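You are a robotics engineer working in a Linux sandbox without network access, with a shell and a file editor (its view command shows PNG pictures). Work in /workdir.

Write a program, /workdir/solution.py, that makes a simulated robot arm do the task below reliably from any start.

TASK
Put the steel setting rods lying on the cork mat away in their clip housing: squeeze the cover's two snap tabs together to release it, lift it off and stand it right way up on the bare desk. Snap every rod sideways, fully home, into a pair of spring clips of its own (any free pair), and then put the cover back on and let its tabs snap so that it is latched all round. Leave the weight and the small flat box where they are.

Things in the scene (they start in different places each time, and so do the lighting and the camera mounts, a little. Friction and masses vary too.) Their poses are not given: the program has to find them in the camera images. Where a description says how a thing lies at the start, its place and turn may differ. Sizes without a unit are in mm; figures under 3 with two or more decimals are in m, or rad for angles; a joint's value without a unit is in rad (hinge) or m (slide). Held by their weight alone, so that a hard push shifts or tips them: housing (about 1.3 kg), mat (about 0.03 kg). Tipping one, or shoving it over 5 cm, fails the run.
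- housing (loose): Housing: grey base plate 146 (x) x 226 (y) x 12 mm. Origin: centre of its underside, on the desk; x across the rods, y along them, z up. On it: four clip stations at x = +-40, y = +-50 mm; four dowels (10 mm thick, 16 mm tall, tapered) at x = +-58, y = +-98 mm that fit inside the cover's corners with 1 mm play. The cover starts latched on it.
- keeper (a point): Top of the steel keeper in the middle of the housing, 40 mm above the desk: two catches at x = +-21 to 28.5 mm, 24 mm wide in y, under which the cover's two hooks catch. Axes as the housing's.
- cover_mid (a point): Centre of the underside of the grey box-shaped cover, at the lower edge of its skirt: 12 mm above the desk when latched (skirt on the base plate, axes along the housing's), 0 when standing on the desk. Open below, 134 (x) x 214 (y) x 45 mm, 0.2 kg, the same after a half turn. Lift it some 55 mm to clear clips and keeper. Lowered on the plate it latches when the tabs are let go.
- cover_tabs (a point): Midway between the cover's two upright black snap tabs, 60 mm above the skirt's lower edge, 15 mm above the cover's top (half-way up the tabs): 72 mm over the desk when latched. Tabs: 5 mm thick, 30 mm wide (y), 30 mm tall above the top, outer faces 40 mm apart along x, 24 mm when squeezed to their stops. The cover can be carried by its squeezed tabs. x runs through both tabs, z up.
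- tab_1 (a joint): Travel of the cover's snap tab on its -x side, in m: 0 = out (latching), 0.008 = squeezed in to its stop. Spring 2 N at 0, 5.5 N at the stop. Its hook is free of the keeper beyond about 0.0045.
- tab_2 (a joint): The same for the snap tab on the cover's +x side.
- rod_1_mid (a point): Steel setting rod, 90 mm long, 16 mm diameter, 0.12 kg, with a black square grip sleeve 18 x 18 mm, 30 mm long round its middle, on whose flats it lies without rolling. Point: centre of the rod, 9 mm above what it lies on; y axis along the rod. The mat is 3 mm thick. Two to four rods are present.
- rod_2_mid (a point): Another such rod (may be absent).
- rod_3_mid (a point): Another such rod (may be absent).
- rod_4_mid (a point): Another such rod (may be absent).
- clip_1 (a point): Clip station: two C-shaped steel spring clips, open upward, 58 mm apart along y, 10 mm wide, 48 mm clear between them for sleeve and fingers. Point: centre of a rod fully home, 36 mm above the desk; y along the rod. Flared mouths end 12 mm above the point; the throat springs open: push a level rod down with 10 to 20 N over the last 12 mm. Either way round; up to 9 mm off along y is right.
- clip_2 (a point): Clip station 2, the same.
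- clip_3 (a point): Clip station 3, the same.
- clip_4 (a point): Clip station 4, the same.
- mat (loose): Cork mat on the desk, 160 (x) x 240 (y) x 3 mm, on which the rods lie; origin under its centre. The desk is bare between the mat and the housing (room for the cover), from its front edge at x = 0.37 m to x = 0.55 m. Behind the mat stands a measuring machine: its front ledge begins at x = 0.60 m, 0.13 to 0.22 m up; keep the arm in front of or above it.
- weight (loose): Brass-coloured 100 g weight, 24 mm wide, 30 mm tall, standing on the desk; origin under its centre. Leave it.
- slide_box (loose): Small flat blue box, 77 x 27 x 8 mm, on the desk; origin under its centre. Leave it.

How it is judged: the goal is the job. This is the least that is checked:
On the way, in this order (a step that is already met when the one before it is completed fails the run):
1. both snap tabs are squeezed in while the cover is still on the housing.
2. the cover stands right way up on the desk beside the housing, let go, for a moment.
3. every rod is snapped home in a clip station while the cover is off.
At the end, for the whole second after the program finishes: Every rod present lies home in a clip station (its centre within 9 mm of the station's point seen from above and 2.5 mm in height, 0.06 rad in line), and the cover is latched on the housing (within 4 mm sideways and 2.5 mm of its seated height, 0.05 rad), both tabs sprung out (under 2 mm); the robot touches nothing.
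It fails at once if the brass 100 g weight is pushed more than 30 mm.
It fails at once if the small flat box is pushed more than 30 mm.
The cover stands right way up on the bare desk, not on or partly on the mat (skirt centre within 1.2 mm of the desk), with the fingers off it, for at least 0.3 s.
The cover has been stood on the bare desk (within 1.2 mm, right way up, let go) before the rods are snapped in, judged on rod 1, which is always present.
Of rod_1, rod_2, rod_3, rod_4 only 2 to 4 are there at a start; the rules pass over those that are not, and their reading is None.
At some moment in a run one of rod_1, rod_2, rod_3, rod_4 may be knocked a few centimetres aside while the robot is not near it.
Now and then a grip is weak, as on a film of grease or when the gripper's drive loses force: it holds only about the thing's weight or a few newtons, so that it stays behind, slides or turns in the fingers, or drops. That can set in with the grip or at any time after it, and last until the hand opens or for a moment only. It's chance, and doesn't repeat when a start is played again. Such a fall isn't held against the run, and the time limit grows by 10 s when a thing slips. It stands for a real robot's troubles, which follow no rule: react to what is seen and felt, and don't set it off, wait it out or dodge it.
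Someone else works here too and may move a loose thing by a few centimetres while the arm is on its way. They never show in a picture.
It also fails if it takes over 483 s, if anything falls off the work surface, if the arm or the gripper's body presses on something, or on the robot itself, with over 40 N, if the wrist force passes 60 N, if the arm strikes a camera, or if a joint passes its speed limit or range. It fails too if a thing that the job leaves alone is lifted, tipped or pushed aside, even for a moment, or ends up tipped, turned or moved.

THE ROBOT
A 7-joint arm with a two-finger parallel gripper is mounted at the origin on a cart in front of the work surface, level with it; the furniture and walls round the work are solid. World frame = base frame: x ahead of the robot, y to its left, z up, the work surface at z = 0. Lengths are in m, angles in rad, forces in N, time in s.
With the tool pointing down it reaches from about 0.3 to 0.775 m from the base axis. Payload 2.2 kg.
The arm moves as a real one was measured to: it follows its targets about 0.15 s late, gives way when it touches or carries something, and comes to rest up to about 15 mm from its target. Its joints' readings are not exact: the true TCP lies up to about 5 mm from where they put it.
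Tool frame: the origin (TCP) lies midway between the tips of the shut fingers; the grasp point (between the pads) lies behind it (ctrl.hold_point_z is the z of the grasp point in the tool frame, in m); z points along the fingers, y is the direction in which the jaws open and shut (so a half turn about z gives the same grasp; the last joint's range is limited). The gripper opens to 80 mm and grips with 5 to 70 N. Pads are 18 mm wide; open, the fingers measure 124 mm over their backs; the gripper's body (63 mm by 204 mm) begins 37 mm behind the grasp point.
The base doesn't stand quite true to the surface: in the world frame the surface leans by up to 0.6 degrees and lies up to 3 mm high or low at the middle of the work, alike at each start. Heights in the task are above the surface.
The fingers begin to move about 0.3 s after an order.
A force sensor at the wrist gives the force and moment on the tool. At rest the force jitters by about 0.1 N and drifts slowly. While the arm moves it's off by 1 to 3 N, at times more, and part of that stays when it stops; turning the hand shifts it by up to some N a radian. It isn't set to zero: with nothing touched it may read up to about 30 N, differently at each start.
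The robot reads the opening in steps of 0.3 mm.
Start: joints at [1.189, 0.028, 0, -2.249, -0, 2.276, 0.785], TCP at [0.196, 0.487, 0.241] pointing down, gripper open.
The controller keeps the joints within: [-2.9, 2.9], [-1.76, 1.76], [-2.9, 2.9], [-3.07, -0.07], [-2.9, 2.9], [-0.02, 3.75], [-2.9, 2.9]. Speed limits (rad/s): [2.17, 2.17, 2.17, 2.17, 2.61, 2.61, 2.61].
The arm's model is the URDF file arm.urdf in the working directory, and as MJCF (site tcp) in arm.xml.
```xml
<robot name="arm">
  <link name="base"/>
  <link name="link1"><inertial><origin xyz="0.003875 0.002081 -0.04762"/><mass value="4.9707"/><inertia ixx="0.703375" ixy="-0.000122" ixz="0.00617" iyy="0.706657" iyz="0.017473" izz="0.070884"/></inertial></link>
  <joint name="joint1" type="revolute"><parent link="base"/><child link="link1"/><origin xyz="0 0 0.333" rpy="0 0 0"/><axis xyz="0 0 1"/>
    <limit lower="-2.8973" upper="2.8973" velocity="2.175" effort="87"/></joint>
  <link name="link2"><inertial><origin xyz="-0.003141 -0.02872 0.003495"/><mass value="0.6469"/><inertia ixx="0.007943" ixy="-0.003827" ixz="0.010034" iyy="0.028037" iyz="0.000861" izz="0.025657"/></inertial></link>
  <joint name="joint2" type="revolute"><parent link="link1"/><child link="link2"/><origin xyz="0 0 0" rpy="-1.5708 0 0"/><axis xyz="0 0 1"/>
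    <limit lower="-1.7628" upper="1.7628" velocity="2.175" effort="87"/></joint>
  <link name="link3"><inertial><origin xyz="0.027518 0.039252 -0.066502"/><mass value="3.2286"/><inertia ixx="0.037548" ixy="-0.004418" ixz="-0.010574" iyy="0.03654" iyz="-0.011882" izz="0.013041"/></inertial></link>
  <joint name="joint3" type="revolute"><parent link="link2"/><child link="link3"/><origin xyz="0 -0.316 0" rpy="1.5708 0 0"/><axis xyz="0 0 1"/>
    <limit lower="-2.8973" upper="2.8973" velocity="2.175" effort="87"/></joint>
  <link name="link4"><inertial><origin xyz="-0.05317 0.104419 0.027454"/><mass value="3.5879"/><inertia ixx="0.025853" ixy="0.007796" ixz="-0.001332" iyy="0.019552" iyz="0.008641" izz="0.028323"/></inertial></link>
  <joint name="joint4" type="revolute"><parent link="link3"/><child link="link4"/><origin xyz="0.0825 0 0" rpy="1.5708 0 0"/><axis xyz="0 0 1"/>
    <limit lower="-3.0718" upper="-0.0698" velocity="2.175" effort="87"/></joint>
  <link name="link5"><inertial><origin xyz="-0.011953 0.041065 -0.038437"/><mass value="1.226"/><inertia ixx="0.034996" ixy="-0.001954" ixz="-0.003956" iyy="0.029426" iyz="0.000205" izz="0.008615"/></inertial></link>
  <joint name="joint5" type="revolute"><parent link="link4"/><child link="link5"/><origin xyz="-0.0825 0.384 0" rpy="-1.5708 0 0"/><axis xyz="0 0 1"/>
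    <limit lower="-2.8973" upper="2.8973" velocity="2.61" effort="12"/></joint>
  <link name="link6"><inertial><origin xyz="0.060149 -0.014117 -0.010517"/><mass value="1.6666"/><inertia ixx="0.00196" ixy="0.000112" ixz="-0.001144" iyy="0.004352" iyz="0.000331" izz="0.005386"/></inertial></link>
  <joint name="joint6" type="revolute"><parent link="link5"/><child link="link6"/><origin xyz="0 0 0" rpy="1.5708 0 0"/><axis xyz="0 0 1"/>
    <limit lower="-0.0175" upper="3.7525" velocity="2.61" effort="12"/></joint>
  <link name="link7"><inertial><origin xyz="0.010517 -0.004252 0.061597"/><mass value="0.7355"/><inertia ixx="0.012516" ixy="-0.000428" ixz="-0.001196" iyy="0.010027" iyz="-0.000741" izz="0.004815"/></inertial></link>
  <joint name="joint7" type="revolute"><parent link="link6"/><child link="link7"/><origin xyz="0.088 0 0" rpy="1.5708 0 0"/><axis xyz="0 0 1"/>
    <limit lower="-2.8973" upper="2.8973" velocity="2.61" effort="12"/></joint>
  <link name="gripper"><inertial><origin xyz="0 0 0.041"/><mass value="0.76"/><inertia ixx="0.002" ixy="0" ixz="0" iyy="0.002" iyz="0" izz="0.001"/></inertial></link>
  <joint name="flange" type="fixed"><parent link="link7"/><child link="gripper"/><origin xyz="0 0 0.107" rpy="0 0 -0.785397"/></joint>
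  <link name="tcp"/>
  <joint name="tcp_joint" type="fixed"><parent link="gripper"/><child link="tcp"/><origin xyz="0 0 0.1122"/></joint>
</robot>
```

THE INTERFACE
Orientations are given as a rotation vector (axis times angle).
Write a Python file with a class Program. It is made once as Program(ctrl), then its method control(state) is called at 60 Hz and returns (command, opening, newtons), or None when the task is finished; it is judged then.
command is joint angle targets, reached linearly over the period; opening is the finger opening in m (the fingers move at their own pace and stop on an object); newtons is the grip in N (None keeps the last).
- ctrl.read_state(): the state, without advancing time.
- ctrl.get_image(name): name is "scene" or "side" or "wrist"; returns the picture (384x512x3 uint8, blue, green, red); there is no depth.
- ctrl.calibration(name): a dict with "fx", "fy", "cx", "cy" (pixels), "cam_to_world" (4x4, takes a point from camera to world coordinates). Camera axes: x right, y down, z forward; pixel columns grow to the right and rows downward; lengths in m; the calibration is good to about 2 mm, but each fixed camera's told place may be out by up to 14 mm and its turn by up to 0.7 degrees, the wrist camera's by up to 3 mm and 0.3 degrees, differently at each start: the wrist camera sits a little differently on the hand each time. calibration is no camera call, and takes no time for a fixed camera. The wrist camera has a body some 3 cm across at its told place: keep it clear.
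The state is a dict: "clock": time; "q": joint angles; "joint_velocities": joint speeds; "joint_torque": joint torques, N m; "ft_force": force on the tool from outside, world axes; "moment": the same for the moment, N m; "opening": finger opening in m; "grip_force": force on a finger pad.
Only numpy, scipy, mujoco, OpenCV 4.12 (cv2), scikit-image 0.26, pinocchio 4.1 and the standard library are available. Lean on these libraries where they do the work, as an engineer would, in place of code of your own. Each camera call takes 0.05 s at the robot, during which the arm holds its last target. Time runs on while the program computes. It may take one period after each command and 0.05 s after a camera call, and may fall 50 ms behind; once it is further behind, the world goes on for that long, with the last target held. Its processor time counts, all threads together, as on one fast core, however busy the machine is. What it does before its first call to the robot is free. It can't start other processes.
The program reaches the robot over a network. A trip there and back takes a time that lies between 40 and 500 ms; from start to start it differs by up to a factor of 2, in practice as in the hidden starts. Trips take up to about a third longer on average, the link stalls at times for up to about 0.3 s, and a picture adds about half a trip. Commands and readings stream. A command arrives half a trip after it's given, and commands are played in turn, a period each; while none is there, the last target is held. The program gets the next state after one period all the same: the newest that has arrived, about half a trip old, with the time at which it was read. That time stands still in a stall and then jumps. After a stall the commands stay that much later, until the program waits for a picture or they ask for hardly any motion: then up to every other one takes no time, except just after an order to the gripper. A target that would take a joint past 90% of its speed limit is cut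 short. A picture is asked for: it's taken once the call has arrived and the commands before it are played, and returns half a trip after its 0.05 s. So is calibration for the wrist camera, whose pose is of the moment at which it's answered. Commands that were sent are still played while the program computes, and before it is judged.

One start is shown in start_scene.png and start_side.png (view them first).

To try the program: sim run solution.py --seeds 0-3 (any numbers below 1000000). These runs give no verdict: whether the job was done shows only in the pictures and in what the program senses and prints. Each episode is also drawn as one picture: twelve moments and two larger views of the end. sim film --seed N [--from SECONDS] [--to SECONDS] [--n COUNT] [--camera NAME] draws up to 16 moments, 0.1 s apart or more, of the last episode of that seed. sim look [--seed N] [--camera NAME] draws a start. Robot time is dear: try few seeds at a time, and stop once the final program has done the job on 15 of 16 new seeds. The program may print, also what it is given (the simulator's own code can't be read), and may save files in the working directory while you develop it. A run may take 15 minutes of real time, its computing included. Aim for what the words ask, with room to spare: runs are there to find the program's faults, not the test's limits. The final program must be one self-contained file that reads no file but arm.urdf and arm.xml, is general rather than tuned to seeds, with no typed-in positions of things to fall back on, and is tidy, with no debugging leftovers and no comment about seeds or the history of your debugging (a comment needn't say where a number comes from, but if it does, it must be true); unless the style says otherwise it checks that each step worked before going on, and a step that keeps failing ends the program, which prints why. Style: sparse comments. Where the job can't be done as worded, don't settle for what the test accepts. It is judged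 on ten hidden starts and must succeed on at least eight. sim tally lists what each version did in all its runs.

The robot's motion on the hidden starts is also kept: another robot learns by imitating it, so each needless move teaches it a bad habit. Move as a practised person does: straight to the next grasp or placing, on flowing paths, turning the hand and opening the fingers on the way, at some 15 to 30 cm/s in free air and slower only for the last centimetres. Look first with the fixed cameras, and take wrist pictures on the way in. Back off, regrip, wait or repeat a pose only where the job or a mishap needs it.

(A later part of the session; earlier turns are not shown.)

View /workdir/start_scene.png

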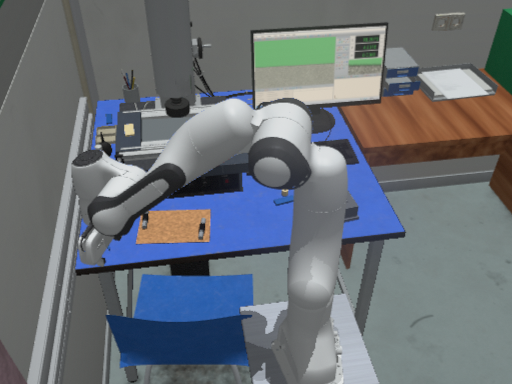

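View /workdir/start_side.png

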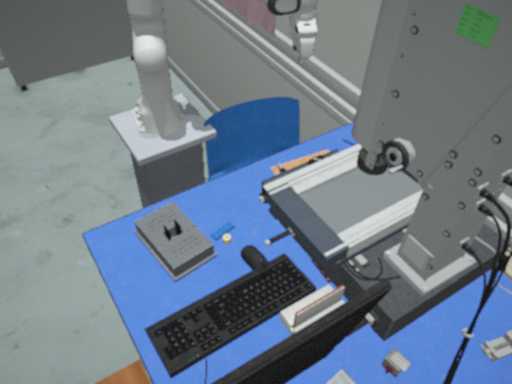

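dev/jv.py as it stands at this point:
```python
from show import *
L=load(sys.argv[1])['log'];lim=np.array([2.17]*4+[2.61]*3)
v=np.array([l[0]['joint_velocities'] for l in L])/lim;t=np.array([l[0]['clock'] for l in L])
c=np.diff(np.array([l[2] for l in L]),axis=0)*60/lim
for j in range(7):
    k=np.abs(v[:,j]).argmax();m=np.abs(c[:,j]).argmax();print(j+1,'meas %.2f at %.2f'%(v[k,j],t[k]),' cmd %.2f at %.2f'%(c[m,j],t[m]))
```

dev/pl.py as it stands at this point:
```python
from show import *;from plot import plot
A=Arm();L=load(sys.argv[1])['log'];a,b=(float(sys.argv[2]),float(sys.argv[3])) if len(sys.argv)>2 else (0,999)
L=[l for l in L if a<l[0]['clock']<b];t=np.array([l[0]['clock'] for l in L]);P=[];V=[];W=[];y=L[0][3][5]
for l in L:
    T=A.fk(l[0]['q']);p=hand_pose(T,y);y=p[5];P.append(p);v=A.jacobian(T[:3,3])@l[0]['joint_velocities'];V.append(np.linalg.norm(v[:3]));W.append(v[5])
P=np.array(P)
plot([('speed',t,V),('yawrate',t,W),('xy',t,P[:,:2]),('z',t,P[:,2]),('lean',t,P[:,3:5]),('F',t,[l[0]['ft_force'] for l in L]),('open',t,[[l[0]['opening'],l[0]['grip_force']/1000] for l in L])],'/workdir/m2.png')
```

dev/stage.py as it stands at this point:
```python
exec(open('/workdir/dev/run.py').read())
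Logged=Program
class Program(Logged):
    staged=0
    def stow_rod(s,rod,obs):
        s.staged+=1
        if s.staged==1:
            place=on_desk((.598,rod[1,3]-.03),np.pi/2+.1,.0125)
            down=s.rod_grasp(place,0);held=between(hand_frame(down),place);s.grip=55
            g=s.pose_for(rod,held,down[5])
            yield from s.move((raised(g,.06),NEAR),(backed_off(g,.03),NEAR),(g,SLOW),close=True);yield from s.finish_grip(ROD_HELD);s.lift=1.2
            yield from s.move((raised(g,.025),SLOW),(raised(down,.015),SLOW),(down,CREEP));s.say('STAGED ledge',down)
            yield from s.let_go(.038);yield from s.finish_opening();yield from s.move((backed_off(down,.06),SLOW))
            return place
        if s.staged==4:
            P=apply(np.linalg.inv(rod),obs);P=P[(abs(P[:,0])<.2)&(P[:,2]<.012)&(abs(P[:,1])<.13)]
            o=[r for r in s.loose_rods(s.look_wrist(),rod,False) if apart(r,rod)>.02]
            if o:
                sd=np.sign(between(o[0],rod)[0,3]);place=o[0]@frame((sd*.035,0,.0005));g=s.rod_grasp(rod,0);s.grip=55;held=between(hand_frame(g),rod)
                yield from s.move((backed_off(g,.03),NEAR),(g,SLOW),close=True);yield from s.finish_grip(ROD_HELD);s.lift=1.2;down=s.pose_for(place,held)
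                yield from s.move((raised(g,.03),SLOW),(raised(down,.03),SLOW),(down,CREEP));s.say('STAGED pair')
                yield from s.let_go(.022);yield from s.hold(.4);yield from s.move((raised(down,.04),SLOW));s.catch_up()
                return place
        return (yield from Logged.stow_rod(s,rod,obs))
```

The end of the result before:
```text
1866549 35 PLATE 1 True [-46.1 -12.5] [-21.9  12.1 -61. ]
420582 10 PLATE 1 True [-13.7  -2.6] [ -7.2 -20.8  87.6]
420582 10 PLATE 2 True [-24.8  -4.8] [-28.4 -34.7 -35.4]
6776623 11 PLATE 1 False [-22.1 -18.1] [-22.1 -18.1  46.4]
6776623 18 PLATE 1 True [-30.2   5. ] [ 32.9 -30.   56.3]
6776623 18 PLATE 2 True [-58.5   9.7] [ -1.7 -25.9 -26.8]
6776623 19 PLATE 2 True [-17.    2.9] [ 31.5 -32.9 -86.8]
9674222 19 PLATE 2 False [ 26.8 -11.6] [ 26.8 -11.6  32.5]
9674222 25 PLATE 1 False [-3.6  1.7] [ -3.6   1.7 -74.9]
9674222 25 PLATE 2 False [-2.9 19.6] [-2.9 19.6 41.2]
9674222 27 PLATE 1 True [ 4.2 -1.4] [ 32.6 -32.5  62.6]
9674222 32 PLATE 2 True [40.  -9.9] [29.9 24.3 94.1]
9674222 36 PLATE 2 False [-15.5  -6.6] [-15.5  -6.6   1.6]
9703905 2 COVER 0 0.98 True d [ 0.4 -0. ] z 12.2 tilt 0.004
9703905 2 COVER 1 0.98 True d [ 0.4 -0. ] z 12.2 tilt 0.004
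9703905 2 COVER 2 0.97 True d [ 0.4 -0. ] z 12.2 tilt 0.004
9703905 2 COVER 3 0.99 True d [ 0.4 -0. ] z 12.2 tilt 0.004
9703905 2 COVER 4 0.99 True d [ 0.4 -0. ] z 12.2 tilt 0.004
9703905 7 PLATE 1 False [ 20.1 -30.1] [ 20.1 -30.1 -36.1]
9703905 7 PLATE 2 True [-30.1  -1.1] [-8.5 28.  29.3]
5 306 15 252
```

```bash
cd /workdir && sed -i 's/if s.staged==4:/if s.staged==99:/' dev/stage.py && sim run dev/stage.py --seeds 3; sim run dev/run.py --seeds 10-13; sim tally | tail -3
```

```text
seed 3: ran (98.77 s, 2.31 s of it while the program computed)
  peaks (forces smoothed over 0.04 s; joint_speed as a share of its limit): {'wrist_N': 17.63, 'joint_speed': 0.82}; upsets: ['rod_4 knocked at 37.7 s']
  printed:
    /workdir/d/r_144203
    Done: 4 rods clipped in, cover latched.
seed 3 drawn, picture: /workdir/pics/film_26_3.png
1 run
seed 10: ran (74.17 s, 1.34 s of it while the program computed)
  peaks (forces smoothed over 0.04 s; joint_speed as a share of its limit): {'wrist_N': 19.69, 'joint_speed': 0.72}; upsets: ['rod_2 knocked at 18.0 s']
  printed:
    /workdir/d/r_7660232
    Done: 4 rods clipped in, cover latched.
seed 11: ran (71.83 s, 1.68 s of it while the program computed)
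  peaks (forces smoothed over 0.04 s; joint_speed as a share of its limit): {'wrist_N': 18.2, 'joint_speed': 0.7}; upsets: ['rod_3 knocked at 35.4 s']
  printed:
    /workdir/d/r_7418796
    Done: 4 rods clipped in, cover latched.
seed 12: ran (44.97 s, 1.05 s of it while the program computed)
  peaks (forces smoothed over 0.04 s; joint_speed as a share of its limit): {'wrist_N': 20.34, 'joint_speed': 0.73}; upsets: ['rod_1 knocked at 21.9 s']
  printed:
    /workdir/d/r_7429832
    Done: 2 rods clipped in, cover latched.
seed 13: ran (46.01 s, 1.06 s of it while the program computed)
  peaks (forces smoothed over 0.04 s; joint_speed as a share of its limit): {'wrist_N': 19.42, 'joint_speed': 0.71}
  printed:
    /workdir/d/r_7868331
    Done: 2 rods clipped in, cover latched.
seed 10 drawn, picture: /workdir/pics/film_30_10.png
seed 11 drawn, picture: /workdir/pics/film_30_11.png
seed 12 drawn, picture: /workdir/pics/film_30_12.png
seed 13 drawn, picture: /workdir/pics/film_30_13.png
4 run
version 8, dev/run.py: 7 runs, on seeds 9-13,115,135; peak wrist force 31 N, highest fall 0 mm, largest shift of a thing to be left alone 0 mm
version 9, dev/stage.py: 1 runs, on seeds 3; peak wrist force 18 N, highest fall 1 mm, largest shift of a thing to be left alone 0 mm
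The program as it stands hasn't run.
```

```bash
cd /workdir && for i in 144203 7660232 7418796 7429832 7868331; do echo == $i; grep -E "STAGED|-> |scene rods" d/r_$i.txt | grep -v -E "next_rod|carry_cover|reach_for|stow_rod -> None" | cut -c1-100 | tr '\n' ';' | sed 's/  */ /g'; echo; python3 dev/jv.py $i | tail -3; done; python3 dev/pl.py 7660232
```

View /workdir/m2.png

```text
== 144203
 5.31 find_cover -> True; 7.09 scene rods [(484, 216), (478, 348), (545, 409), (538, 279)]; 10.30 stand_cover -> True; 10.54 take_cover_off -> None; 11.02 scene rods [(478, 348), (484, 216), (545, 409), (538, 279)]; 13.77 find_rod -> ..; 19.43 STAGED ledge [ 0.6 0.2 0. 0. -0.5 3.2]; 24.02 find_rod -> ..; 28.83 scene rods [(529, 274), (469, 343), (536, 405)]; 31.67 lay_rod_down -> [490. 219.1 12. ]; 31.67 stow_rod -> [490. 219.1 12. ]; 34.98 find_rod -> ..; 42.20 clip_rod -> None; 42.92 scene rods [(503, 486), (469, 343), (529, 274)]; 46.50 find_rod -> ..; 49.73 clip_rod -> [466.8 342.7 20. ]; 49.73 stow_rod -> [466.8 342.7 20. ]; 51.88 find_rod -> ..; 59.11 clip_rod -> None; 59.83 scene rods [(500, 485), (526, 273)]; 63.42 find_rod -> ..; 70.67 clip_rod -> None; 71.40 scene rods [(500, 488)]; 75.79 find_rod -> ..; 83.77 clip_rod -> None; 86.42 check_stations -> None; 86.42 stow_rods -> None; 88.75 find_cover -> False; 94.83 seat_cover -> True; 97.12 find_cover -> True; 97.12 put_cover_on -> None;
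5 meas -0.68 at 29.88  cmd -1.48 at 27.18
6 meas 0.34 at 24.97  cmd 1.32 at 8.05
7 meas 0.82 at 29.88  cmd 1.95 at 27.18
== 7660232
 5.86 find_cover -> True; 7.76 scene rods [(463, 349), (511, 280), (461, 218), (526, 406)]; 11.17 stand_cover -> True; 11.42 take_cover_off -> None; 12.01 scene rods [(463, 349), (511, 280), (461, 218), (526, 406)]; 14.68 find_rod -> ..; 21.68 clip_rod -> None; 22.52 scene rods [(545, 269), (446, 345), (509, 402)]; 26.25 find_rod -> ..; 33.97 clip_rod -> None; 34.81 scene rods [(543, 267), (507, 400)]; 38.81 find_rod -> ..; 46.77 clip_rod -> None; 47.63 scene rods [(540, 267)]; 51.29 find_rod -> ..; 58.91 clip_rod -> None; 61.56 check_stations -> None; 61.56 stow_rods -> None; 63.81 find_cover -> False; 69.99 seat_cover -> True; 72.44 find_cover -> True; 72.44 put_cover_on -> None;
5 meas -0.01 at 39.74  cmd -0.13 at 27.00
6 meas 0.23 at 10.38  cmd 1.26 at 28.99
7 meas -0.72 at 67.03  cmd -0.75 at 66.39
== 7418796
 5.63 find_cover -> True; 7.47 scene rods [(474, 184), (521, 379), (529, 250), (477, 311)]; 10.91 stand_cover -> True; 11.16 take_cover_off -> None; 11.68 scene rods [(521, 379), (474, 184), (529, 250), (477, 311)]; 14.30 find_rod -> ..; 21.15 clip_rod -> None; 21.93 scene rods [(536, 380), (543, 251), (491, 312)]; 25.44 find_rod -> ..; 32.95 clip_rod -> None; 33.73 scene rods [(537, 381), (545, 252)]; 37.08 find_rod -> ..; 44.34 clip_rod -> None; 45.12 scene rods [(535, 381)]; 49.14 find_rod -> ..; 56.96 clip_rod -> None; 59.52 check_stations -> None; 59.52 stow_rods -> None; 61.66 find_cover -> False; 67.76 seat_cover -> True; 70.12 find_cover -> True; 70.12 put_cover_on -> None;
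5 meas -0.01 at 37.99  cmd -0.13 at 15.20
6 meas 0.23 at 10.13  cmd 1.31 at 8.40
7 meas 0.70 at 61.08  cmd 0.74 at 59.98
== 7429832
 5.02 find_cover -> True; 6.72 scene rods [(549, 409), (493, 207)]; 10.03 stand_cover -> True; 10.28 take_cover_off -> None; 10.68 scene rods [(549, 409), (493, 207)]; 13.31 find_rod -> ..; 19.66 clip_rod -> None; 20.31 scene rods [(536, 418)]; 23.91 find_rod -> ..; 30.99 clip_rod -> None; 31.66 scene rods []; 33.46 check_stations -> None; 33.46 stow_rods -> None; 35.44 find_cover -> False; 41.14 seat_cover -> True; 43.31 find_cover -> True; 43.31 put_cover_on -> None;
5 meas 0.02 at 30.70  cmd -0.13 at 3.72
6 meas 0.23 at 9.25  cmd 1.30 at 7.67
7 meas 0.73 at 34.88  cmd -0.77 at 37.85
== 7868331
 5.33 find_cover -> True; 7.09 scene rods [(460, 299), (528, 233)]; 10.37 stand_cover -> True; 10.62 take_cover_off -> None; 11.06 scene rods [(460, 299), (528, 233)]; 13.84 find_rod -> ..; 20.86 clip_rod -> None; 21.51 scene rods [(518, 237)]; 25.00 find_rod -> ..; 31.73 clip_rod -> None; 32.43 scene rods []; 34.12 check_stations -> None; 34.12 stow_rods -> None; 36.22 find_cover -> False; 42.14 seat_cover -> True; 44.35 find_cover -> True; 44.35 put_cover_on -> None;
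5 meas 0.02 at 31.44  cmd -0.14 at 43.40
6 meas 0.23 at 9.57  cmd 1.24 at 27.58
7 meas -0.71 at 39.14  cmd -0.75 at 38.64
```

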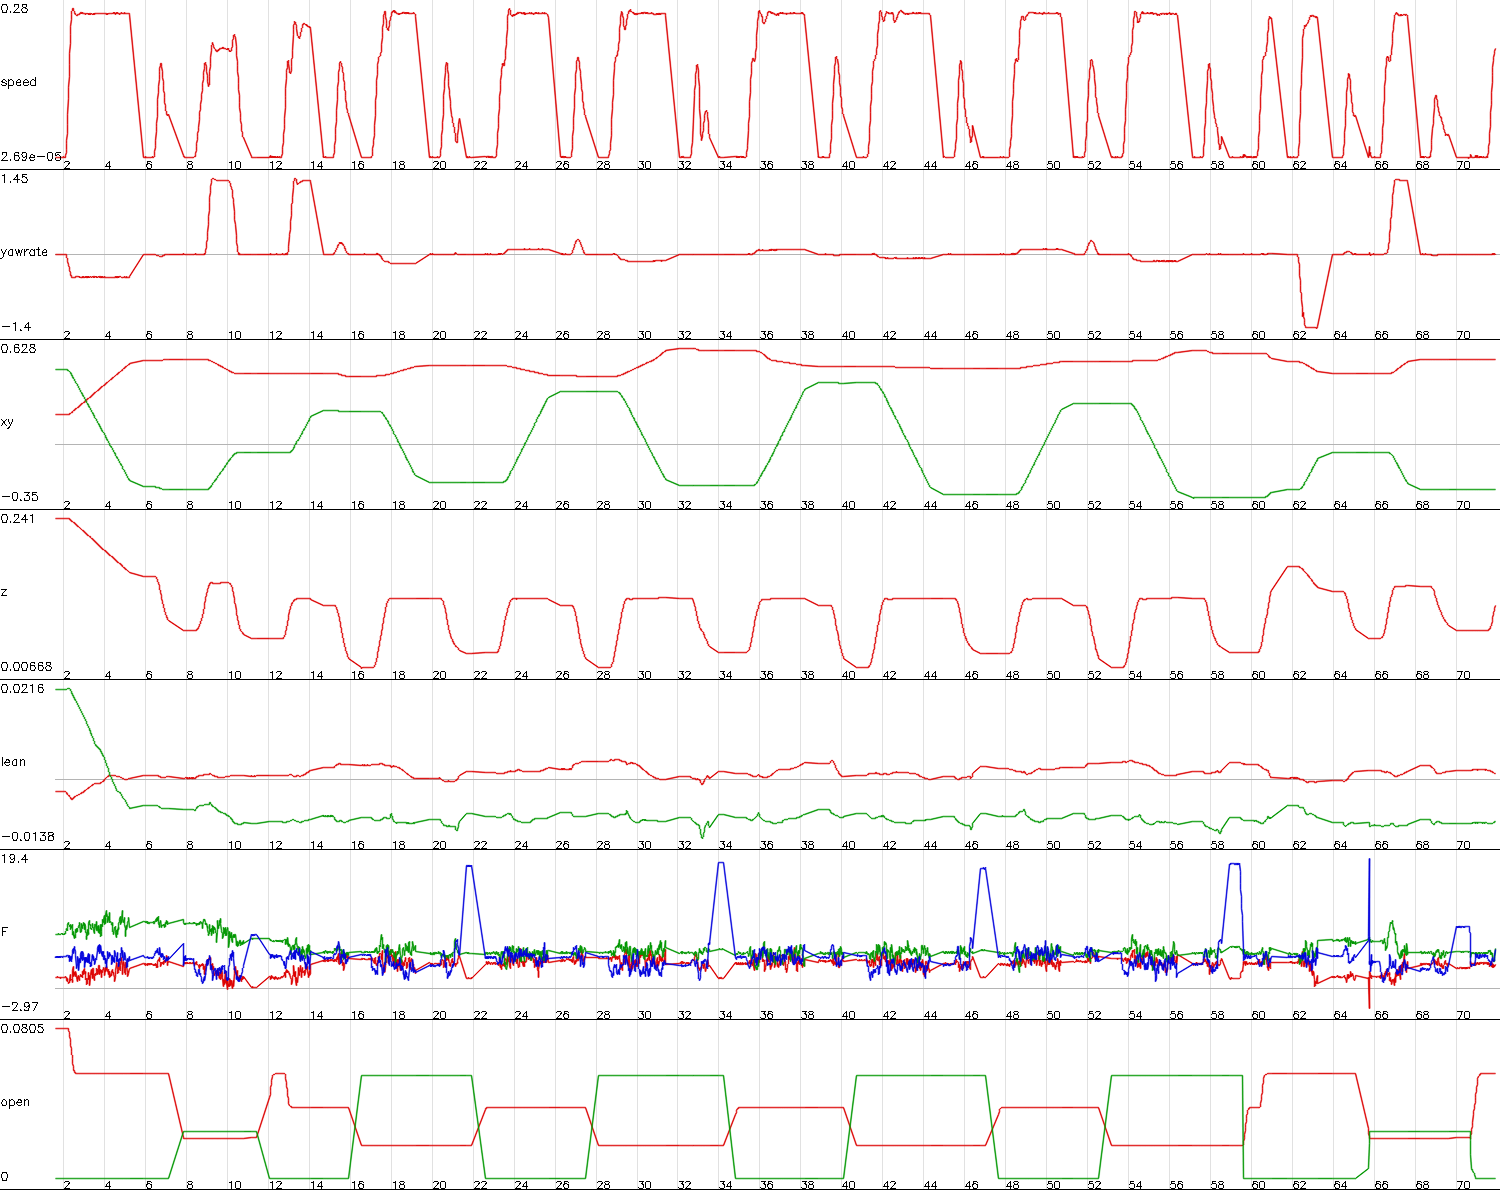

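```bash
cd /workdir && awk 'length>120' solution.py; python3 - <<'E'
import re,ast
s=open('solution.py').read();t=ast.parse(s)
names={n.name for n in ast.walk(t) if isinstance(n,(ast.FunctionDef,ast.ClassDef))}|{n.id for n in ast.walk(t) if isinstance(n,ast.Name) and isinstance(n.ctx,ast.Store)}|{n.attr for n in ast.walk(t) if isinstance(n,ast.Attribute) and isinstance(n.ctx,ast.Store)}
print([n for n in names if len(re.findall(r'\b%s\b'%n,s))<2]);print(re.findall(r'#.*',s))
E
md5sum solution.py; sim run solution.py --seeds 200-203; sim run solution.py --seeds 204-207
```

```text
['control', 'Program']
['# ---------------------------------------------------------------- geometry', '# ---------------------------------------------------------------- motion', '# ---------------------------------------------------------------- vision', '# A tab goes on down through a window in the cover, so it has no lower edge.', '# ---------------------------------------------------------------- the job', '# ---- senses', '# ---- movement', '# ---- cover', "# The skirt passes the rods' ends before the dowels guide it, so it gives way to a rod that sticks out.", '# ---- rods', "# brings the plate's end out from behind the fingers"]
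774c0207960a6e9bb79b0b84fcec47ad  solution.py
seed 200: ran (45.53 s, 0.77 s of it while the program computed)
  peaks (forces smoothed over 0.04 s; joint_speed as a share of its limit): {'wrist_N': 19.37, 'joint_speed': 0.72}
  printed:
    Done: 2 rods clipped in, cover latched.
seed 201: ran (69.51 s, 2.11 s of it while the program computed)
  peaks (forces smoothed over 0.04 s; joint_speed as a share of its limit): {'wrist_N': 19.1, 'joint_speed': 0.5}; upsets: ['rod_3 knocked at 11.5 s']
  printed:
    Done: 2 rods clipped in, cover latched.
seed 202: ran (138.82 s, 0.62 s of it while the program computed)
  peaks (forces smoothed over 0.04 s; joint_speed as a share of its limit): {'wrist_N': 17.8, 'joint_speed': 0.55}; upsets: ['rod_1 knocked at 39.7 s']
  printed:
    Stopped: a rod keeps failing to snap home
seed 203: ran (63.15 s, 1.07 s of it while the program computed)
  peaks (forces smoothed over 0.04 s; joint_speed as a share of its limit): {'wrist_N': 18.92, 'joint_speed': 0.73}; upsets: ['rod_4 knocked at 15.7 s']
  printed:
    Done: 3 rods clipped in, cover latched.
seed 200 drawn, picture: /workdir/pics/film_34_200.png
seed 201 drawn, picture: /workdir/pics/film_34_201.png
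seed 202 drawn, picture: /workdir/pics/film_34_202.png
seed 203 drawn, picture: /workdir/pics/film_34_203.png
4 run
seed 204: ran (71.68 s, 1.39 s of it while the program computed)
  peaks (forces smoothed over 0.04 s; joint_speed as a share of its limit): {'wrist_N': 18.23, 'joint_speed': 0.73}; upsets: ['rod_1 knocked at 25.5 s']
  printed:
    Done: 4 rods clipped in, cover latched.
seed 205: ran (48.32 s, 0.76 s of it while the program computed)
  peaks (forces smoothed over 0.04 s; joint_speed as a share of its limit): {'wrist_N': 18.55, 'joint_speed': 0.76}; upsets: ['rod_1 knocked at 23.5 s']
  printed:
    Done: 2 rods clipped in, cover latched.
seed 206: ran (69.28 s, 1.41 s of it while the program computed)
  peaks (forces smoothed over 0.04 s; joint_speed as a share of its limit): {'wrist_N': 18.33, 'joint_speed': 0.7}
  printed:
    Done: 3 rods clipped in, cover latched.
seed 207: ran (51.72 s, 0.76 s of it while the program computed)
  peaks (forces smoothed over 0.04 s; joint_speed as a share of its limit): {'wrist_N': 20.35, 'joint_speed': 0.44}
  printed:
    Done: 2 rods clipped in, cover latched.
seed 204 drawn, picture: /workdir/pics/film_38_204.png
seed 205 drawn, picture: /workdir/pics/film_38_205.png
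seed 206 drawn, picture: /workdir/pics/film_38_206.png
seed 207 drawn, picture: /workdir/pics/film_38_207.png
4 run
```

```bash
cd /workdir && sim run dev/run.py --seeds 201,202,206
```

View /workdir/pics/film_34_202.png

```text
seed 201: ran (69.68 s, 2.17 s of it while the program computed)
  peaks (forces smoothed over 0.04 s; joint_speed as a share of its limit): {'wrist_N': 16.97, 'joint_speed': 0.5}; upsets: ['rod_3 knocked at 11.5 s']
  printed:
    /workdir/d/r_600994
    Done: 2 rods clipped in, cover latched.
seed 202: ran (110.34 s, 1.02 s of it while the program computed)
  peaks (forces smoothed over 0.04 s; joint_speed as a share of its limit): {'wrist_N': 18.68, 'joint_speed': 0.55}; upsets: ['rod_1 knocked at 39.5 s']
  printed:
    /workdir/d/r_669857
    Done: 2 rods clipped in, cover latched.
seed 206: ran (64.95 s, 1.48 s of it while the program computed)
  peaks (forces smoothed over 0.04 s; joint_speed as a share of its limit): {'wrist_N': 17.28, 'joint_speed': 0.7}
  printed:
    /workdir/d/r_611323
    Done: 3 rods clipped in, cover latched.
seed 201 drawn, picture: /workdir/pics/film_41_201.png
seed 202 drawn, picture: /workdir/pics/film_41_202.png
seed 206 drawn, picture: /workdir/pics/film_41_206.png
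3 run
```

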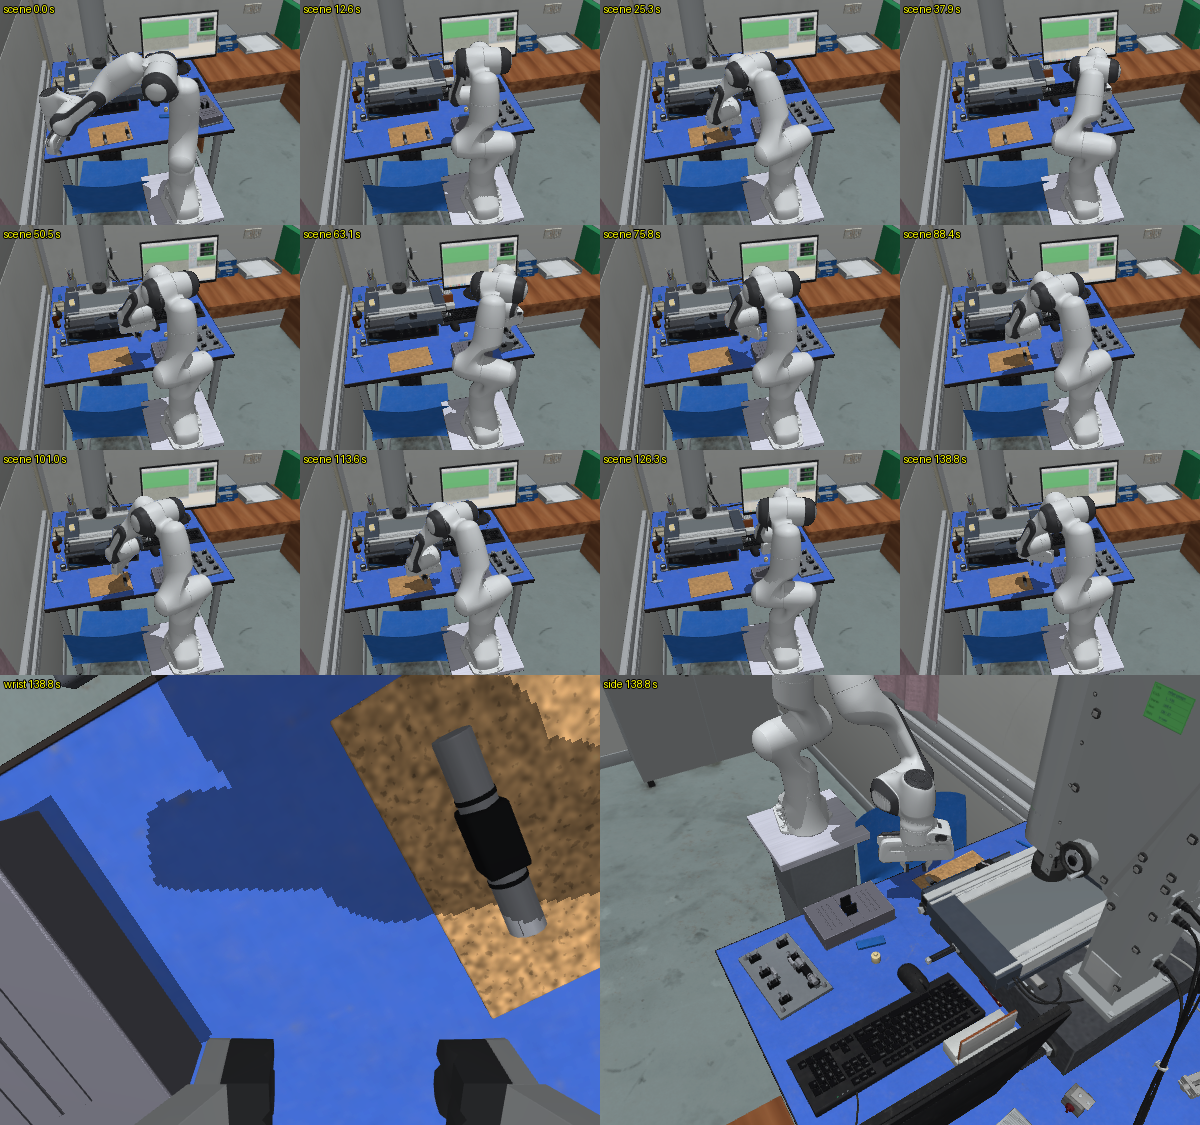

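```bash
cd /workdir && for i in 669857 600994 611323; do echo == $i; grep -v -E "adopt|next_rod|carry_cover|reach_for|side PLATE|scene MAT|SLEEVE|[0-9] [a-z_]+$" d/r_$i.txt | cut -c1-120; done
```

```text
== 669857
  0.41    fit 0 side CLOSED [ 534.9 -290.5    0.1] [-8.6 -0.8] 1.68 [ 98  90  90 100]
  0.41    fit 0 side WEIGHT [611.8 -65.7   0.1] [-8.5 -1.5] -0.0 [100]
  5.76    fit 2 wrist CLOSED [ 543.1 -310.4    0.1] [-7.8  1. ] 1.683 [100  71  96   0]
  5.76 find_cover -> True
  7.63 scene rods [(445, 310), (466, 181)]
 10.85    sync err [ 0.4 -1.2  1.2 -1.2 -2.4  4.3] F [-5.1 -3.9  8. ] o 0.0215
 10.85 stand_cover -> True
 11.10 take_cover_off -> None
 11.72 scene rods [(466, 181), (450, 310)]
 14.34    fit 5 wrist ROD [470.7 179.5  12. ] [-7.9 -2.8] 1.632 [100 100  93  93  97]
 14.34 find_rod -> ..
 19.86    fit 7 wrist ROD [ 2.6 -0.1 -6.5] [42.3  0.1] 1.571 [ 0  0 50  0 51]
 20.97 scene rods [(455, 309)]
 25.15 lay_rod_down -> [490.  189.2  11.9]
 25.15 clip_rod -> [490.  189.2  11.9]
 25.15 stow_rod -> [490.  189.2  11.9]
 29.62    fit 9 wrist ROD [489.5 189.7  12.3] [-7.8  0.1] 1.568 [100 100  97 100  97]
 29.62 find_rod -> ..
 35.07    fit 11 wrist ROD [-0.2 -0.  -5.9] [24.7  0.2] 1.571 [  0 100  77   0  40]
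 35.07    fit 11 wrist PLATE [ 543.3 -310.2    0.1] [-8.5 -1.5] 1.683 [96]
 36.94    sync err [-1.4  0.2 -0.8  1.   2.3  0.4] F [-3.4 -4.  18.3] o 0.0177
 36.94 clip_rod -> None
 36.94 stow_rod -> None
 37.75 scene rods [(455, 309)]
 41.44    fit 13 wrist ROD [453.7 309.5  12.2] [-9.2 -1.6] 1.637 [100 100  95  85 100]
 41.44 find_rod -> ..
 46.97    fit 15 wrist ROD [ 2.6 -0.1 -6.7] [43.   0.2] 1.571 [ 0  0 41  0 51]
 48.10 scene rods []
 52.28 lay_rod_down -> [489.1 189.9  11.9]
 52.28 clip_rod -> [489.1 189.9  11.9]
 52.28 stow_rod -> [489.1 189.9  11.9]
 56.91    fit 17 wrist ROD [489.4 190.8  12.3] [-7.5 -0.4] 1.574 [100 100  97  91 100]
 56.91 find_rod -> ..
 62.42    fit 19 wrist ROD [ 2.4 -0.1 -6.1] [29.5  0.1] 1.571 [ 0  0 50  0 49]
 63.52 scene rods []
 67.72 lay_rod_down -> [489.  189.9  11.9]
 67.72 clip_rod -> [489.  189.9  11.9]
 67.72 stow_rod -> [489.  189.9  11.9]
 72.20    fit 21 wrist ROD [489.3 191.   12.3] [-7.7 -0.3] 1.576 [100 100  95 100 100]
 72.20 find_rod -> ..
 77.64    fit 23 wrist ROD [ 2.5 -0.  -6.4] [42.7  0.2] 1.571 [ 0  0 46  0 51]
 78.76 scene rods []
 82.93 lay_rod_down -> [489.  189.9  11.9]
 82.93 clip_rod -> [489.  189.9  11.9]
 82.93 stow_rod -> [489.  189.9  11.9]
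 87.41    fit 25 wrist ROD [489.4 191.   12.3] [-7.6 -0.3] 1.576 [100 100  97 100 100]
 87.41 find_rod -> ..
 93.09    fit 27 wrist ROD [-0.9 -0.  -6.5] [37.1  0.2] 1.571 [  0 100  87   0  44]
 93.09    fit 27 wrist PLATE [ 543.3 -310.     0.1] [-8.5 -1.5] 1.684 [95]
 94.99    sync err [-1.3  0.1 -0.9  1.9  1.2  0.1] F [-2.9 -3.8 18.1] o 0.0177
 94.99 clip_rod -> None
 94.99 stow_rod -> None
 95.83 scene rods []
 97.73    fit 29 wrist PLATE [ 543.2 -310.3    0.1] [-8.5 -1.5] 1.682 [97]
 97.73 check_stations -> None
 97.73 stow_rods -> None
 99.96    fit 30 wrist COVER [460.3 -78.9   0.3] [-9.4 -2. ] 0.006 [100  80  86]
 99.96 find_cover -> False
106.13    sync err [ 0.3 -0.3  0.7  0.7 -2.6 -0.6] F [-1.3 -4.   8.8] o 0.0212
106.13 seat_cover -> True
108.61    fit 33 wrist CLOSED [ 542.9 -311.     0. ] [-7.3  1.3] -1.462 [100 100  91   0]
108.61 find_cover -> True
108.61 put_cover_on -> None
mount [ 71.5 -12.6 -92.3]
== 600994
  0.38    fit 0 side CLOSED [ 592.  -267.7    0.1] [-8.4 -1.9] 1.619 [100   0   0 100]
  0.38    fit 0 side WEIGHT [621.9 -58.6   0.1] [-8.5 -1.5] -0.0 [87]
  5.49    fit 2 wrist CLOSED [ 587.1 -286.     0.4] [-7.5  2.1] 1.619 [100  71 100   0]
  5.49 find_cover -> True
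  7.53 scene rods [(507, 321), (548, 257)]
 10.75    sync err [ 0.4 -1.1  1.  -1.2 -2.3  4.6] F [-1.   4.2  5. ] o 0.0215
 10.75 stand_cover -> True
 11.00 take_cover_off -> None
 11.53 scene rods [(507, 321), (548, 257)]
 14.49    fit 5 wrist ROD [536.3 264.7  11.6] [-8.2 -1.4] 1.56 [100 100  90 100 100]
 14.49    fit 5 wrist ROD [511.9 286.7  11.9] [-7.5 -3.2] 1.587 [100 100  93 100 100]
 14.49 find_rod -> ..
 18.35 scene rods [(552, 223), (625, 239), (624, 255)]
 20.79 lay_rod_down -> [490.  325.6  12.1]
 20.79 stow_rod -> [490.  325.6  12.1]
 23.20    fit 8 wrist ROD [490.3 325.9  12.4] [-8.   0.6] 1.556 [100 100  95 100 100]
 23.20    fit 8 wrist ROD [536.3 264.7  12. ] [-9.1 -1.7] 1.56 [  0 100  92   0  97]
 23.20 find_rod -> ..
 28.73    fit 10 wrist ROD [-0.2  0.2 -5.3] [-10.8   0.4] 1.573 [  0 100  77   0  61]
 28.73    fit 10 wrist PLATE [ 587.2 -286.2    0.4] [-8.5 -1.5] 1.619 [95]
 30.51    sync err [-1.3  0.6 -1.1  1.   2.4  1.8] F [ 0.1  3.6 14.6] o 0.0177
 30.51 clip_rod -> None
 30.51 stow_rod -> None
 31.31 scene rods [(552, 223)]
 34.86    fit 12 wrist ROD [536.5 265.9  11.8] [-9.  -2.7] 1.556 [100 100  93  97 100]
 34.86 find_rod -> ..
 40.38    fit 14 wrist ROD [ 0.5  0.2 -6.1] [-12.3   0.4] 1.573 [  0 100  80   0  47]
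 40.38    fit 14 wrist PLATE [ 587.2 -285.6    0.4] [-8.5 -1.5] 1.622 [95]
 42.22    sync err [-1.5  0.6 -1.7  2.6  2.5  0.1] F [ 0.1  3.6 14.3] o 0.0177
 42.22 clip_rod -> None
 42.22 stow_rod -> None
 42.99 scene rods []
 46.74    fit 16 wrist ROD [654.  320.9  10.6] [-8.6 -1.6] 0.001 [ 0  0  3 53 45]
 46.74 find_rod -> None
 48.64    fit 17 wrist ROD [658.8 496.5  10.9] [-8.5 -1.4] -0.014 [ 0  0 62 27 14]
 48.64    fit 17 wrist ROD [652.5 268.3  10.5] [-8.6 -1.5] -0.004 [ 0  0  7 50 38]
 48.64 find_rod -> None
 51.91    fit 18 wrist ROD [476.1 -60.3  54. ] [-6.4 -1.2] 0.063 [ 0  0 71 27  0]
 51.91    fit 18 wrist ROD [ 603.5 -236.8   25.1] [-264.2  191.4] 1.436 [25  0 10 33 30]
 51.91    fit 18 wrist ROD [ 577.6 -214.5   37.4] [-40.3  79. ] 0.122 [14 87 12 44  0]
 51.91    fit 18 wrist ROD [ 568.7 -207.    51.7] [-33.1  11.7] 0.122 [ 0 75 15 30  0]
 51.91    fit 18 wrist ROD [439.6 -60.1  53.7] [-10.2  -1.5] 0.048 [ 0  0 45 41  0]
 51.91    fit 18 wrist ROD [ 547.8 -216.6   37. ] [-42.3 110.7] 0.015 [12 87 15 30  0]
 51.91    fit 18 wrist ROD [ 538.1 -208.9   51.6] [10.2 53.4] 0.067 [12 75 18 35  0]
 51.91 find_rod -> None
 55.54    fit 19 wrist PLATE [ 587.3 -286.2    0.4] [-8.5 -1.5] 1.619 [97]
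 55.54    fit 19 wrist ROD [ 519.3 -334.3   52.3] [ -6.4 215.5] -0.182 [ 0 37 29  0 22]
 55.54 find_rod -> None
 57.30    fit 20 wrist PLATE [ 587.3 -285.8    0.4] [-8.5 -1.5] 1.619 [98]
 57.30 check_stations -> None
 57.30 stow_rods -> None
 59.54    fit 21 wrist COVER [460.4 -61.    0.3] [-9.6 -1.9] 0.005 [100  77  75]
 59.54 find_cover -> False
 65.66    sync err [ 0.4 -0.4  0.7  0.2 -2.7 -0.4] F [1.5 4.3 5.8] o 0.0212
 65.66 seat_cover -> True
 68.08    fit 24 wrist CLOSED [ 586.9 -286.7    0.3] [-6.8  2.3] -1.524 [100 100  80   0]
 68.08 find_cover -> True
 68.08 put_cover_on -> None
mount [ 69.6 -13.3 -92.3]
== 611323
  0.28    fit 0 side CLOSED [ 573.8 -274.1    0.1] [-8.3 -2.2] 1.46 [100  27  27 100]
  0.28    fit 0 side WEIGHT [600.8 -46.9   0.1] [-8.5 -1.5] -0.0 [100]
  5.07    fit 2 wrist CLOSED [ 578.  -277.     0.3] [-6.7 -0.4] 1.466 [100  81  95   0]
  5.07 find_cover -> True
  6.75 scene rods [(521, 409), (476, 340), (552, 279)]
 10.03    sync err [ 1.5 -1.2  5.3 -2.  -6.8  5.6] F [4.5 1.9 9.2] o 0.0215
 10.03 stand_cover -> False
 12.19    fit 4 wrist COVER [460.7 -47.    6.5] [-50.1  -4.2] 0.011 [100  79  80]
 12.19 find_cover -> False
 13.82 scene rods [(521, 409), (476, 340), (551, 280)]
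 16.05    sync err [ 1.4 -1.2  7.7 -1.  -6.1 -0.5] F [ 4.   1.6 11.6] o 0.0212
 16.05 stand_cover -> False
 18.23    fit 6 wrist COVER [458.4 -47.7   0.2] [-8.1 -2. ] 0.004 [100  78  91]
 18.23 find_cover -> False
 18.23 take_cover_off -> None
 18.70 scene rods [(521, 409), (476, 340), (551, 280)]
 21.11    fit 8 wrist ROD [523.1 415.   12.4] [-8.4 -2.8] 1.668 [  0 100  90   0  88]
 21.11    fit 8 wrist ROD [478.4 343.2  12.3] [-8.2  0.9] 1.617 [100 100  95  97  92]
 21.11    fit 8 wrist ROD [485.  408.2  12.1] [-8.2 -2. ] 1.833 [85  0 22 43 15]
 21.11 find_rod -> ..
 26.41    fit 10 wrist ROD [ 0.4  0.2 -6.2] [16.1  0.6] 1.572 [  0 100  90   0  67]
 26.41    fit 10 wrist PLATE [ 579.6 -276.1    0.3] [-8.5 -1.5] 1.466 [87]
 28.19    sync err [-1.4 -0.2 -1.1  0.5  1.7  1.9] F [ 4.8  0.7 15.4] o 0.0177
 28.19 clip_rod -> None
 28.19 stow_rod -> None
 28.85 scene rods [(524, 412), (554, 283)]
 32.58    fit 12 wrist ROD [543.5 284.3  12.4] [-8.8 -1.1] 1.581 [100 100  90 100 100]
 32.58    fit 12 wrist ROD [522.5 413.8  13. ] [-8.8  0.5] 1.665 [100 100  93  96  92]
 32.58 find_rod -> ..
 38.08    fit 14 wrist ROD [-0.2 -0.1 -6. ] [26.1 -0.6] 1.583 [  0 100  70   0  68]
 38.08    fit 14 wrist PLATE [ 579.6 -276.5    0.3] [-8.5 -1.5] 1.467 [100]
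 39.83    sync err [-1.   0.  -1.   1.3  0.9 -0.4] F [ 4.9  1.2 16.1] o 0.0177
 39.83 clip_rod -> None
 39.83 stow_rod -> None
 40.50 scene rods [(552, 285)]
 43.83    fit 16 wrist ROD [542.9 285.5  12.6] [-8.9  1.1] 1.582 [100 100  97  97  95]
 43.83 find_rod -> ..
 49.15    fit 18 wrist ROD [ 0.1  0.  -6.1] [7.7 0.2] 1.57 [  0 100  80   0  83]
 49.15    fit 18 wrist PLATE [ 578.2 -276.8    0.3] [-8.5 -1.5] 1.468 [95]
 50.94    sync err [-1.5  0.6 -1.4  2.8  2.1  0.3] F [ 4.8  3.3 16. ] o 0.0177
 50.94 clip_rod -> None
 50.94 stow_rod -> None
 51.60 scene rods []
 53.31    fit 20 wrist PLATE [ 578.  -277.     0.3] [-8.5 -1.5] 1.466 [94]
 53.31 check_stations -> None
 53.31 stow_rods -> None
 55.40    fit 21 wrist COVER [458.1 -47.1  -0.5] [-7.5 -1.8] 0.001 [100  97  67]
 55.40 find_cover -> False
 61.18    sync err [-0.2 -0.7 -0.2 -0.  -1.2 -0.4] F [6.7 3.2 6.5] o 0.0215
 61.18 seat_cover -> True
 63.33    fit 24 wrist CLOSED [ 577.8 -277.9    0.3] [-6.4  0.2] -1.676 [100  94  86   0]
 63.33 find_cover -> True
 63.33 put_cover_on -> None
mount [ 68.1 -13.7 -92.4]
```

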